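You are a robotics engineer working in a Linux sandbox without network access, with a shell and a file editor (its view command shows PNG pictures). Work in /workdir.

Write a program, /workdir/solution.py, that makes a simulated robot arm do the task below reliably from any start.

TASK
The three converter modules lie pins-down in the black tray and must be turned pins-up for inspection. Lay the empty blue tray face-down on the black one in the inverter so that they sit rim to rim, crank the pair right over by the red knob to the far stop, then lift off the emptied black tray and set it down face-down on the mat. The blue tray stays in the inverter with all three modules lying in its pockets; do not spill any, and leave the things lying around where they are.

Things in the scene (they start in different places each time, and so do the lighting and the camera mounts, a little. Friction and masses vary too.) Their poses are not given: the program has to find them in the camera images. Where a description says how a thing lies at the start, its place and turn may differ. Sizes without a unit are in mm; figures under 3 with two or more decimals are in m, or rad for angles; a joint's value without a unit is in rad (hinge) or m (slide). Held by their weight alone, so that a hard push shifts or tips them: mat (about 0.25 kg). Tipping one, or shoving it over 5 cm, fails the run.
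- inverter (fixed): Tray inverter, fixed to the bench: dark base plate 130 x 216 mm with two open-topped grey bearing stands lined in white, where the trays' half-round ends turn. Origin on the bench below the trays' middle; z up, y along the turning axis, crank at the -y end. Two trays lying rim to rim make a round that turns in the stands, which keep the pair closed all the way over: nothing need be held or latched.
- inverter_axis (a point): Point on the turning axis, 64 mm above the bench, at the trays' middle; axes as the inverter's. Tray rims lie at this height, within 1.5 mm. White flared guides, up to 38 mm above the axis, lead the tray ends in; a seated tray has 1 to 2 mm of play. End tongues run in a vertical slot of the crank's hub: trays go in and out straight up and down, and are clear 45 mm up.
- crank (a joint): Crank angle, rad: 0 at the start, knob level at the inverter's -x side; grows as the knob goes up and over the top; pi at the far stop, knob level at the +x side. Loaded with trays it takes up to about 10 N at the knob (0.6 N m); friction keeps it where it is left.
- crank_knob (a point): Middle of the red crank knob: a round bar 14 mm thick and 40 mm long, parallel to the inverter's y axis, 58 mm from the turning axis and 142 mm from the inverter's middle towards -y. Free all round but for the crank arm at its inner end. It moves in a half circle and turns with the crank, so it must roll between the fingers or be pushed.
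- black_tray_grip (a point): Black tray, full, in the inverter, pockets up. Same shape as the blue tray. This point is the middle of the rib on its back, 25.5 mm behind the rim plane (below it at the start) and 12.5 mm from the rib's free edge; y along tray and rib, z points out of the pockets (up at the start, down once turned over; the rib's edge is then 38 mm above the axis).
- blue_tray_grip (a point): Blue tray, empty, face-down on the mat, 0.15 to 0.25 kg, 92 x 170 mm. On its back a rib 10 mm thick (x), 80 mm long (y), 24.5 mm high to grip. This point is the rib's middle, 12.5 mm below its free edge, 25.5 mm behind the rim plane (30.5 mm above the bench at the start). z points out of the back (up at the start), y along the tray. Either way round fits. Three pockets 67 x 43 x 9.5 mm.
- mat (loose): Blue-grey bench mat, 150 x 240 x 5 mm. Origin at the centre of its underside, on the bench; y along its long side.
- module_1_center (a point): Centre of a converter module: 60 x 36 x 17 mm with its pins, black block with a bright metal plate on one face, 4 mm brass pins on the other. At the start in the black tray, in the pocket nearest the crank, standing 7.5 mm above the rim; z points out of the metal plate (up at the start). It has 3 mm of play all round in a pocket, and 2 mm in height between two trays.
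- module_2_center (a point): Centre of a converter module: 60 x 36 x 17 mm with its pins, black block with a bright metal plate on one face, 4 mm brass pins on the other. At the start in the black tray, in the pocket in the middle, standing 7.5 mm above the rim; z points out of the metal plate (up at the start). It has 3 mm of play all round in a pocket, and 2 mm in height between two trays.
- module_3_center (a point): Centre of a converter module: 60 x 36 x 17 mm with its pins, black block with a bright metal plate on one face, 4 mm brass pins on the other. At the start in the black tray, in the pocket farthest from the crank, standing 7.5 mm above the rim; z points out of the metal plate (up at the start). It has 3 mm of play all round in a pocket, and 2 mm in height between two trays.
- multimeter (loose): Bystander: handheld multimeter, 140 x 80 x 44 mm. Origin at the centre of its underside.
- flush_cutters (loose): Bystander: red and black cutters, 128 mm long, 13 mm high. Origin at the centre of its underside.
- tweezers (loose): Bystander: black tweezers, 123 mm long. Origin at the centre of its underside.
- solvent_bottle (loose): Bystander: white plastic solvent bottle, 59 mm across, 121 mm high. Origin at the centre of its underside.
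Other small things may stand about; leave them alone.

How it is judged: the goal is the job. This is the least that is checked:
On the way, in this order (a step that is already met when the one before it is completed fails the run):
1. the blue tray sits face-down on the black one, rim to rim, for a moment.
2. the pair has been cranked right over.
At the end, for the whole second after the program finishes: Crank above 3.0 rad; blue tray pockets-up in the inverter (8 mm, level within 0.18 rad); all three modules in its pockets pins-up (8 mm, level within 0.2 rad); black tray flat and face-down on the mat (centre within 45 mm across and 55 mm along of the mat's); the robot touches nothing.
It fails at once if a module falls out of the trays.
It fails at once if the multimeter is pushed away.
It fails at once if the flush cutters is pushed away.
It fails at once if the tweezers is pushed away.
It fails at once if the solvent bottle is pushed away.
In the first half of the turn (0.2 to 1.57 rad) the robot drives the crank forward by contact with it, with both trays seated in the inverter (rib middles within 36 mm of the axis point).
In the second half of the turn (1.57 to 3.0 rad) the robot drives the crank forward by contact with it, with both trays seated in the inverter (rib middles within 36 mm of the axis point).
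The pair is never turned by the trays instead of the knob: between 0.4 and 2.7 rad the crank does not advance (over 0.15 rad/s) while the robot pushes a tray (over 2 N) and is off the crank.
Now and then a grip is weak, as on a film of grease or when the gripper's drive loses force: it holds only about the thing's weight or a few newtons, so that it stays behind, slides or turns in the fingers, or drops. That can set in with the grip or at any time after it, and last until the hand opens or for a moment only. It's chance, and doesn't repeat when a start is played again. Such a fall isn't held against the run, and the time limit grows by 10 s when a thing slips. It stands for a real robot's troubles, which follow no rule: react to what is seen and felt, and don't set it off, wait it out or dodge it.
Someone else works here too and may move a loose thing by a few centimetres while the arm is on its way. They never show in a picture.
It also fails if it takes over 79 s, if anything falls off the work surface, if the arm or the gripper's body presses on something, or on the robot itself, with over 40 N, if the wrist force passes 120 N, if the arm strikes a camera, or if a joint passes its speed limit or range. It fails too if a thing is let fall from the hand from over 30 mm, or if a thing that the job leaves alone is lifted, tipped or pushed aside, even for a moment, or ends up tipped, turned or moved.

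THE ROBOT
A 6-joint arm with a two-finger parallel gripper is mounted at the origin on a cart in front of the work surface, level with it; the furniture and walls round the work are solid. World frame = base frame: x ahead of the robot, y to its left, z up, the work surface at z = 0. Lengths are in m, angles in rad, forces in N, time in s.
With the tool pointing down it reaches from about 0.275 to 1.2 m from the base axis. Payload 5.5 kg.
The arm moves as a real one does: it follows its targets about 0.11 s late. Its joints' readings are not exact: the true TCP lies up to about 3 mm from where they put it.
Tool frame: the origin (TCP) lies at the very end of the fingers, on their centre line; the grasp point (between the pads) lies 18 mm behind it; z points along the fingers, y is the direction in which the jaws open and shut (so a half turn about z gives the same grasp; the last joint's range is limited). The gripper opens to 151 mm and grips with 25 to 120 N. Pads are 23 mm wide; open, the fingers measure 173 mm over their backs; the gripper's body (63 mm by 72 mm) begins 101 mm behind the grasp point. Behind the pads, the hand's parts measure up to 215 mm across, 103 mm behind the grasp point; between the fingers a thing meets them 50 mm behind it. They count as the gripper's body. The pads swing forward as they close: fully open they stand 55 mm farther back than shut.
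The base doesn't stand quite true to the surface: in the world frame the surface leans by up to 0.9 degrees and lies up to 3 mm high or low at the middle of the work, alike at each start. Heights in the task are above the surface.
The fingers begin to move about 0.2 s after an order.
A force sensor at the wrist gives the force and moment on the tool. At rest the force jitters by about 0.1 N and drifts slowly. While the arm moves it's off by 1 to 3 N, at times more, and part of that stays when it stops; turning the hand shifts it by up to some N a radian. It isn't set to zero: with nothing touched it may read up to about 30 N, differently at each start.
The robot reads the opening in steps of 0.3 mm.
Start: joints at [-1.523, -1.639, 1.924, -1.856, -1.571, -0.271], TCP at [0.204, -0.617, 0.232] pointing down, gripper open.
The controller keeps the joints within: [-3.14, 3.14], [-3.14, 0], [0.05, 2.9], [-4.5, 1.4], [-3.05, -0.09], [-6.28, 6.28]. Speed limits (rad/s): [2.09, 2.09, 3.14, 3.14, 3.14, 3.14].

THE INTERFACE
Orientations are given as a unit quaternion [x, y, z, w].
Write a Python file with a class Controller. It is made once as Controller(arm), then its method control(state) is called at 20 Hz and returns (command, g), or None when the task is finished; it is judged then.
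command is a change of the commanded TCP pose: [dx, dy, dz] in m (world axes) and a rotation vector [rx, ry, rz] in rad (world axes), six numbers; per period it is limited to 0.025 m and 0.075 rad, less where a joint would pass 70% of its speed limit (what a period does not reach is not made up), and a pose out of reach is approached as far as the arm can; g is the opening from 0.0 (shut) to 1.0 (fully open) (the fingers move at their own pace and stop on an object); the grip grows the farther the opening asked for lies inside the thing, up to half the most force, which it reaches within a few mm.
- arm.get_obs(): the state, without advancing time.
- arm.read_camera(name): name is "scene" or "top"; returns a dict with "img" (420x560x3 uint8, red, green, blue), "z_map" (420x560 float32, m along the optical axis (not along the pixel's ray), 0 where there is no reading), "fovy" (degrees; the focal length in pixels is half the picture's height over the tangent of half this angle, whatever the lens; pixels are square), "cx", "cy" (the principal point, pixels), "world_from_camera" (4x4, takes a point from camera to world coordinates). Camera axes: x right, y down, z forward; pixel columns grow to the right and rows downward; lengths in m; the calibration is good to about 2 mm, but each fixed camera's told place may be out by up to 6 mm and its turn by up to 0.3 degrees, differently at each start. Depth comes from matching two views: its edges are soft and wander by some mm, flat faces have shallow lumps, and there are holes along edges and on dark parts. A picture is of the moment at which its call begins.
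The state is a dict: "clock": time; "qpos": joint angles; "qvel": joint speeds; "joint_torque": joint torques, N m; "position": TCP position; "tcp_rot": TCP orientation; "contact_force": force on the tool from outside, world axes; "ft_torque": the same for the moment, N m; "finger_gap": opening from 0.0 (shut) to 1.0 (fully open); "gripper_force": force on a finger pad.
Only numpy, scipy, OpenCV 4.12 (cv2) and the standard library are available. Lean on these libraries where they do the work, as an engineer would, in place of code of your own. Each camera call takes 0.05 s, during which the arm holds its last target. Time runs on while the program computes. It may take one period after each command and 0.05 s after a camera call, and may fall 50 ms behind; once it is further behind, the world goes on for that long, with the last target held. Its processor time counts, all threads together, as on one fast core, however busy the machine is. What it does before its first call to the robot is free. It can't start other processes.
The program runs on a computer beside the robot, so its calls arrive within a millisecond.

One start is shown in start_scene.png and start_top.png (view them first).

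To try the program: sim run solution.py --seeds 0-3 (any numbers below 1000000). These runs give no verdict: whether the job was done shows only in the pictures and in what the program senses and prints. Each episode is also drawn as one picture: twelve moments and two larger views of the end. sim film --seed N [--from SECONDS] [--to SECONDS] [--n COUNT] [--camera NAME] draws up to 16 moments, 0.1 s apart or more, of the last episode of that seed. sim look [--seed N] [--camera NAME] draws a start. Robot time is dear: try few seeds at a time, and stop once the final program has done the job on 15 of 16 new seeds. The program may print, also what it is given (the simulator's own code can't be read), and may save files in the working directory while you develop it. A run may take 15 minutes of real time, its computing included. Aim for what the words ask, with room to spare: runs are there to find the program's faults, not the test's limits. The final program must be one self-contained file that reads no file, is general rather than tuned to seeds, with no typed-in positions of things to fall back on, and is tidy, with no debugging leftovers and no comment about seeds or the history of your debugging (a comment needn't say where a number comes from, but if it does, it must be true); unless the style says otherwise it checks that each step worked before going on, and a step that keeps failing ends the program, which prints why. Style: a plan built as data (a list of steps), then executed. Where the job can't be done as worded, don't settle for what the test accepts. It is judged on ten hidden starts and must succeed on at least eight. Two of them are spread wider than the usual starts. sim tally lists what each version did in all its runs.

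View /workdir/start_scene.png

View /workdir/start_top.png

```bash
cd /workdir; ls -la; sim --help; sim run --help; sim look --help; sim film --help; nproc; python3 -c "import numpy,scipy,cv2;print(numpy.__version__,scipy.__version__,cv2.__version__)"; python3 -c "import matplotlib"
```

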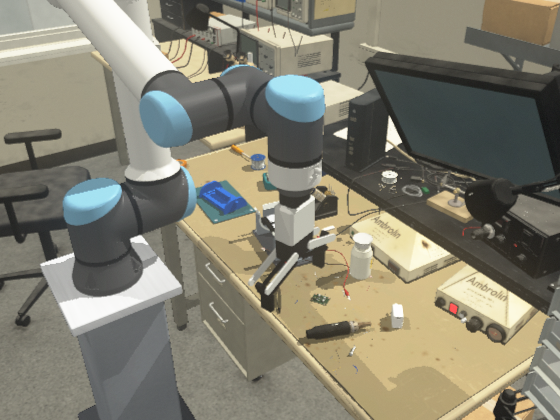

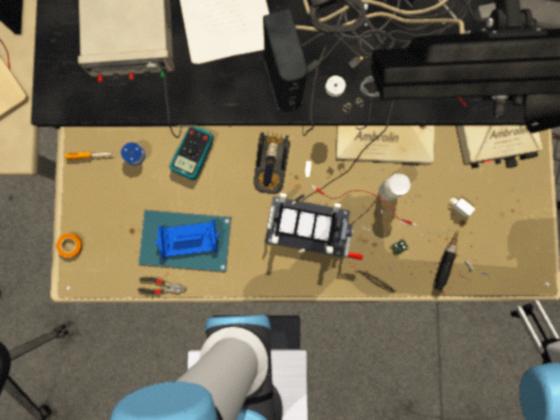

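```text
total 720
drwxr-xr-x  3 agent agent   4096 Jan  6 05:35 .
drwxr-xr-x 23 root  root    4096 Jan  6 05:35 ..
drwxr-xr-x  2 agent agent   4096 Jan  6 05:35 pics
-rw-r--r--  1 agent agent 351405 Jan  1  1970 start_scene.png
-rw-r--r--  1 agent agent 369402 Jan  1  1970 start_top.png
usage: sim [-h] {run,look,film,tally} ...

positional arguments:
  {run,look,film,tally}

options:
  -h, --help            show this help message and exit
usage: sim run [-h] [--seeds SEEDS] [--film] program

positional arguments:
  program

options:
  -h, --help     show this help message and exit
  --seeds SEEDS
  --film
usage: sim look [-h] [--seed SEED] [--camera CAMERA]

options:
  -h, --help       show this help message and exit
  --seed SEED
  --camera CAMERA
usage: sim film [-h] [--seed SEED] [--from START] [--to STOP] [--n N]
                [--camera CAMERA]

options:
  -h, --help       show this help message and exit
  --seed SEED
  --from START
  --to STOP
  --n N
  --camera CAMERA
4
2.3.5 1.16.1 4.12.0
Traceback (most recent call last):
  File "<string>", line 1, in <module>
    import matplotlib
ModuleNotFoundError: No module named 'matplotlib'
```

```bash
cd /workdir; mkdir -p d; cat > cap.py <<'E'
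import numpy as np, pickle, time, os
class Controller:
    def __init__(s, arm):
        s.arm=arm
        d={'obs':arm.get_obs()}
        d['top']=[arm.read_camera('top') for _ in range(4)]
        d['scene']=[arm.read_camera('scene') for _ in range(2)]
        n=len([f for f in os.listdir('d') if f.startswith('cap')])
        fn='d/cap_%d.pkl'%time.time_ns()
        pickle.dump(d,open(fn,'wb'))
        print(fn,d['obs'])
        for k in ('top','scene'): print({a:b for a,b in d[k][0].items() if a not in('img','z_map')})
    def control(s,st): return None
E
sim run cap.py --seeds 0-5; ls d pics
```

```text
seed 0: ran (1.6 s)
  peaks (forces smoothed over 0.04 s; joint_speed as a share of its limit): {'wrist_N': 0.03, 'joint_speed': 0.0}
  printed:
    d/cap_1799213767519824854.pkl {'clock': 0.0, 'qpos': array([-1.52300185, -1.6387008 ,  1.92420349, -1.8562994 , -1.57080012,
           -0.27100494]), 'qvel': array([ 0.00143022, -0.00105298, -0.00315419, -0.00140774, -0.00154397,
           -0.00010929]), 'joint_torque': array([ 3.93718618e-01, -4.02684073e+01, -4.72349629e+01, -4.55360038e+00,
            3.24196069e-02,  1.30622536e-02]), 'position': array([ 0.20372172, -0.61726454,  0.23200897]), 'tcp_rot': array([ 8.10378520e-01, -5.85906694e-01, -1.36655805e-06,  1.33064368e-06]), 'contact_force': array([  3.48036258,   6.63807779, -11.11551517]), 'ft_torque': array([ 0.21948997, -0.01242532,  0.06193548]), 'gripper_force': 0.0, 'finger_gap': 1.0006432360742707}
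    {'fovy': 45.51621200515642, 'cx': 271.92467673549635, 'cy': 206.74480573579578, 'world_from_camera': array([[ 0.00265846, -0.99558386,  0.09383872,  0.41520314],
           [-0.99999382, -0.00243104,  0.0025378 , -0.06065771],
           [-0.00229847, -0.09384489, -0.99558418,  1.37554126],
           [ 0.        ,  0.        ,  0.        ,  1.        ]])}
    {'fovy': 41.474726831807644, 'cx': 279.1964487429723, 'cy': 206.25944915607477, 'world_from_camera': array([[ 0.82182494, -0.33125617,  0.46354408, -0.26997323],
           [-0.56824815, -0.41773012,  0.70893976, -1.28427085],
           [-0.04120435, -0.84603245, -0.53153673,  0.96593109],
           [ 0.        ,  0.        ,  0.        ,  1.        ]])}
seed 1: ran (1.6 s)
  peaks (forces smoothed over 0.04 s; joint_speed as a share of its limit): {'wrist_N': 0.03, 'joint_speed': 0.0}
  printed:
    d/cap_1799213767549558592.pkl {'clock': 0.0, 'qpos': array([-1.52299958, -1.63869872,  1.92420033, -1.85630166, -1.57079948,
           -0.27099894]), 'qvel': array([-0.00075807,  0.00048962, -0.00268747, -0.00022243,  0.00454537,
            0.00265183]), 'joint_torque': array([ 4.00766913e-01, -4.03110283e+01, -4.72188763e+01, -4.54877350e+00,
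            6.83361521e-02,  3.03286499e-02]), 'position': array([ 0.20372351, -0.61726684,  0.23201005]), 'tcp_rot': array([ 8.10377427e-01, -5.85908206e-01, -7.32012592e-08,  2.43691094e-06]), 'contact_force': array([ 0.97438019, -6.36476326, -2.86727044]), 'ft_torque': array([0.02036894, 0.00032891, 0.01526055]), 'gripper_force': 0.0, 'finger_gap': 1.0006432360742707}
    {'fovy': 45.51621200515642, 'cx': 271.92467673549635, 'cy': 206.74480573579578, 'world_from_camera': array([[-1.92161893e-02, -9.97410865e-01,  6.92986650e-02,
             4.14919886e-01],
           [-9.99814673e-01,  1.90891755e-02, -2.49466533e-03,
            -7.13299221e-02],
           [ 1.16535192e-03, -6.93337601e-02, -9.97592839e-01,
             1.37101727e+00],
           [ 0.00000000e+00,  0.00000000e+00,  0.00000000e+00,
             1.00000000e+00]])}
    {'fovy': 41.474726831807644, 'cx': 279.1964487429723, 'cy': 206.25944915607477, 'world_from_camera': array([[ 0.82664907, -0.30937538,  0.47004063, -0.25376779],
           [-0.56249548, -0.4308243 ,  0.70568353, -1.26589662],
           [-0.01581619, -0.84774837, -0.53016277,  0.96846144],
           [ 0.        ,  0.        ,  0.        ,  1.        ]])}
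seed 2: ran (1.6 s)
  peaks (forces smoothed over 0.04 s; joint_speed as a share of its limit): {'wrist_N': 0.03, 'joint_speed': 0.0}
  printed:
    d/cap_1799213767503268615.pkl {'clock': 0.0, 'qpos': array([-1.52299653, -1.63869864,  1.92420179, -1.85629961, -1.57080195,
           -0.27099712]), 'qvel': array([-0.00115269, -0.00148611,  0.0020271 ,  0.00105102,  0.00301204,
           -0.00243613]), 'joint_torque': array([ 3.93835380e-01, -4.03396786e+01, -4.72362331e+01, -4.55424833e+00,
            3.53688371e-02, -2.33514781e-02]), 'position': array([ 0.20372433, -0.61726464,  0.23200878]), 'tcp_rot': array([ 8.10377788e-01, -5.85907706e-01, -2.15559336e-06,  1.80680578e-06]), 'contact_force': array([-0.26067527, -2.39536968, -9.54874566]), 'ft_torque': array([ 0.05194267, -0.14387719,  0.03554501]), 'gripper_force': 0.0, 'finger_gap': 1.0006432360742707}
    {'fovy': 45.51621200515642, 'cx': 271.92467673549635, 'cy': 206.74480573579578, 'world_from_camera': array([[-0.02941902, -0.9954554 ,  0.0905708 ,  0.40157408],
           [-0.99952107,  0.03016684,  0.0068987 , -0.07897261],
           [-0.00959958, -0.09032447, -0.99586612,  1.40003408],
           [ 0.        ,  0.        ,  0.        ,  1.        ]])}
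    {'fovy': 41.474726831807644, 'cx': 279.1964487429723, 'cy': 206.25944915607477, 'world_from_camera': array([[ 0.83041668, -0.30446013,  0.46659637, -0.27452431],
           [-0.5570628 , -0.43953473,  0.70462065, -1.284606  ],
           [-0.00944358, -0.84505222, -0.53460038,  0.97458282],
           [ 0.        ,  0.        ,  0.        ,  1.        ]])}
seed 3: ran (1.6 s)
  peaks (forces smoothed over 0.04 s; joint_speed as a share of its limit): {'wrist_N': 0.03, 'joint_speed': 0.0}
  printed:
    d/cap_1799213767566492431.pkl {'clock': 0.0, 'qpos': array([-1.52299873, -1.63869905,  1.92419952, -1.85629987, -1.57079643,
           -0.27100013]), 'qvel': array([-0.00167383,  0.00151288,  0.00036108,  0.00168093,  0.00046947,
           -0.001693  ]), 'joint_torque': array([ 3.66631828e-01, -4.03878139e+01, -4.72435555e+01, -4.51778366e+00,
            5.07064420e-02, -4.59984168e-03]), 'position': array([ 0.20372525, -0.61726633,  0.23201058]), 'tcp_rot': array([ 8.10378027e-01, -5.85907376e-01,  9.16614018e-07,  1.22975775e-06]), 'contact_force': array([3.14430361, 0.01771039, 0.352925  ]), 'ft_torque': array([-0.00734677, -0.03994259,  0.02914866]), 'gripper_force': 0.0, 'finger_gap': 1.0006432360742707}
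    {'fovy': 45.51621200515642, 'cx': 271.92467673549635, 'cy': 206.74480573579578, 'world_from_camera': array([[-0.01255039, -0.99696076,  0.0768878 ,  0.41675591],
           [-0.99989203,  0.01310065,  0.0066564 , -0.07937757],
           [-0.00764345, -0.07679596, -0.99701753,  1.39474832],
           [ 0.        ,  0.        ,  0.        ,  1.        ]])}
    {'fovy': 41.474726831807644, 'cx': 279.1964487429723, 'cy': 206.25944915607477, 'world_from_camera': array([[ 0.84246458, -0.27936542,  0.46066082, -0.26491553],
           [-0.53866177, -0.45240513,  0.7107553 , -1.27294711],
           [ 0.00984487, -0.84692654, -0.53161877,  0.9787679 ],
           [ 0.        ,  0.        ,  0.        ,  1.        ]])}
seed 4: ran (1.6 s)
  peaks (forces smoothed over 0.04 s; joint_speed as a share of its limit): {'wrist_N': 0.03, 'joint_speed': 0.0}
  printed:
    d/cap_1799213774306239099.pkl {'clock': 0.0, 'qpos': array([-1.52299905, -1.63869862,  1.92420115, -1.85629805, -1.57079901,
           -0.27100029]), 'qvel': array([-0.00049804,  0.00068113, -0.00088531, -0.00150323, -0.00036594,
            0.00064345]), 'joint_torque': array([ 3.88167054e-01, -4.03648970e+01, -4.72437011e+01, -4.54135905e+00,
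            6.30139864e-03, -1.77249156e-02]), 'position': array([ 0.20372394, -0.61726483,  0.23200901]), 'tcp_rot': array([ 8.10377979e-01, -5.85907443e-01, -1.29905392e-06,  5.22394808e-07]), 'contact_force': array([-7.85988646, -0.68499694, -2.36162615]), 'ft_torque': array([-0.03643773,  0.21501165,  0.0685399 ]), 'gripper_force': 0.0, 'finger_gap': 1.0006432360742707}
    {'fovy': 45.51621200515642, 'cx': 271.92467673549635, 'cy': 206.74480573579578, 'world_from_camera': array([[-0.03277628, -0.99486   ,  0.09580861,  0.41706479],
           [-0.99946151,  0.03247641, -0.00468798, -0.07310924],
           [ 0.00155236, -0.09591068, -0.99538873,  1.36757909],
           [ 0.        ,  0.        ,  0.        ,  1.        ]])}
    {'fovy': 41.474726831807644, 'cx': 279.1964487429723, 'cy': 206.25944915607477, 'world_from_camera': array([[ 0.82885753, -0.31387078,  0.46312021, -0.25827619],
           [-0.55937131, -0.45021836,  0.69599366, -1.26218418],
           [-0.00994685, -0.83593574, -0.54873719,  0.99019314],
           [ 0.        ,  0.        ,  0.        ,  1.        ]])}
seed 5: ran (1.6 s)
  peaks (forces smoothed over 0.04 s; joint_speed as a share of its limit): {'wrist_N': 0.03, 'joint_speed': 0.0}
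  printed:
    d/cap_1799213774325785708.pkl {'clock': 0.0, 'qpos': array([-1.52299856, -1.63870103,  1.92420056, -1.85630333, -1.57079858,
           -0.27100314]), 'qvel': array([ 0.00070768,  0.00327148, -0.00152798, -0.00291511,  0.00206989,
           -0.00015905]), 'joint_torque': array([ 3.91382024e-01, -4.04244674e+01, -4.72762561e+01, -4.52637834e+00,
           -2.42211899e-03,  1.51931739e-02]), 'position': array([ 0.20372453, -0.61726704,  0.23201154]), 'tcp_rot': array([ 8.10378957e-01, -5.85906089e-01,  1.45075836e-06,  3.62097286e-06]), 'contact_force': array([ 1.49771873, -7.79996023, -1.53282916]), 'ft_torque': array([-0.53514657, -0.05708615, -0.23871514]), 'gripper_force': 0.0, 'finger_gap': 1.0006432360742707}
    {'fovy': 45.51621200515642, 'cx': 271.92467673549635, 'cy': 206.74480573579578, 'world_from_camera': array([[-1.98059123e-02, -9.94621126e-01,  1.01668784e-01,
             3.91882466e-01],
           [-9.99801698e-01,  1.99138736e-02,  4.69628429e-05,
            -7.30478620e-02],
           [-2.07132954e-03, -1.01647692e-01, -9.94818303e-01,
             1.39792303e+00],
           [ 0.00000000e+00,  0.00000000e+00,  0.00000000e+00,
             1.00000000e+00]])}
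    {'fovy': 41.474726831807644, 'cx': 279.1964487429723, 'cy': 206.25944915607477, 'world_from_camera': array([[ 0.81932734, -0.3171232 ,  0.4776354 , -0.2630536 ],
           [-0.57277086, -0.4161023 ,  0.70625237, -1.25661628],
           [-0.02522383, -0.85222752, -0.52256292,  0.96721966],
           [ 0.        ,  0.        ,  0.        ,  1.        ]])}
6 run
d:
cap_1799213767503268615.pkl
cap_1799213767519824854.pkl
cap_1799213767549558592.pkl
cap_1799213767566492431.pkl
cap_1799213774306239099.pkl
cap_1799213774325785708.pkl

pics:
```

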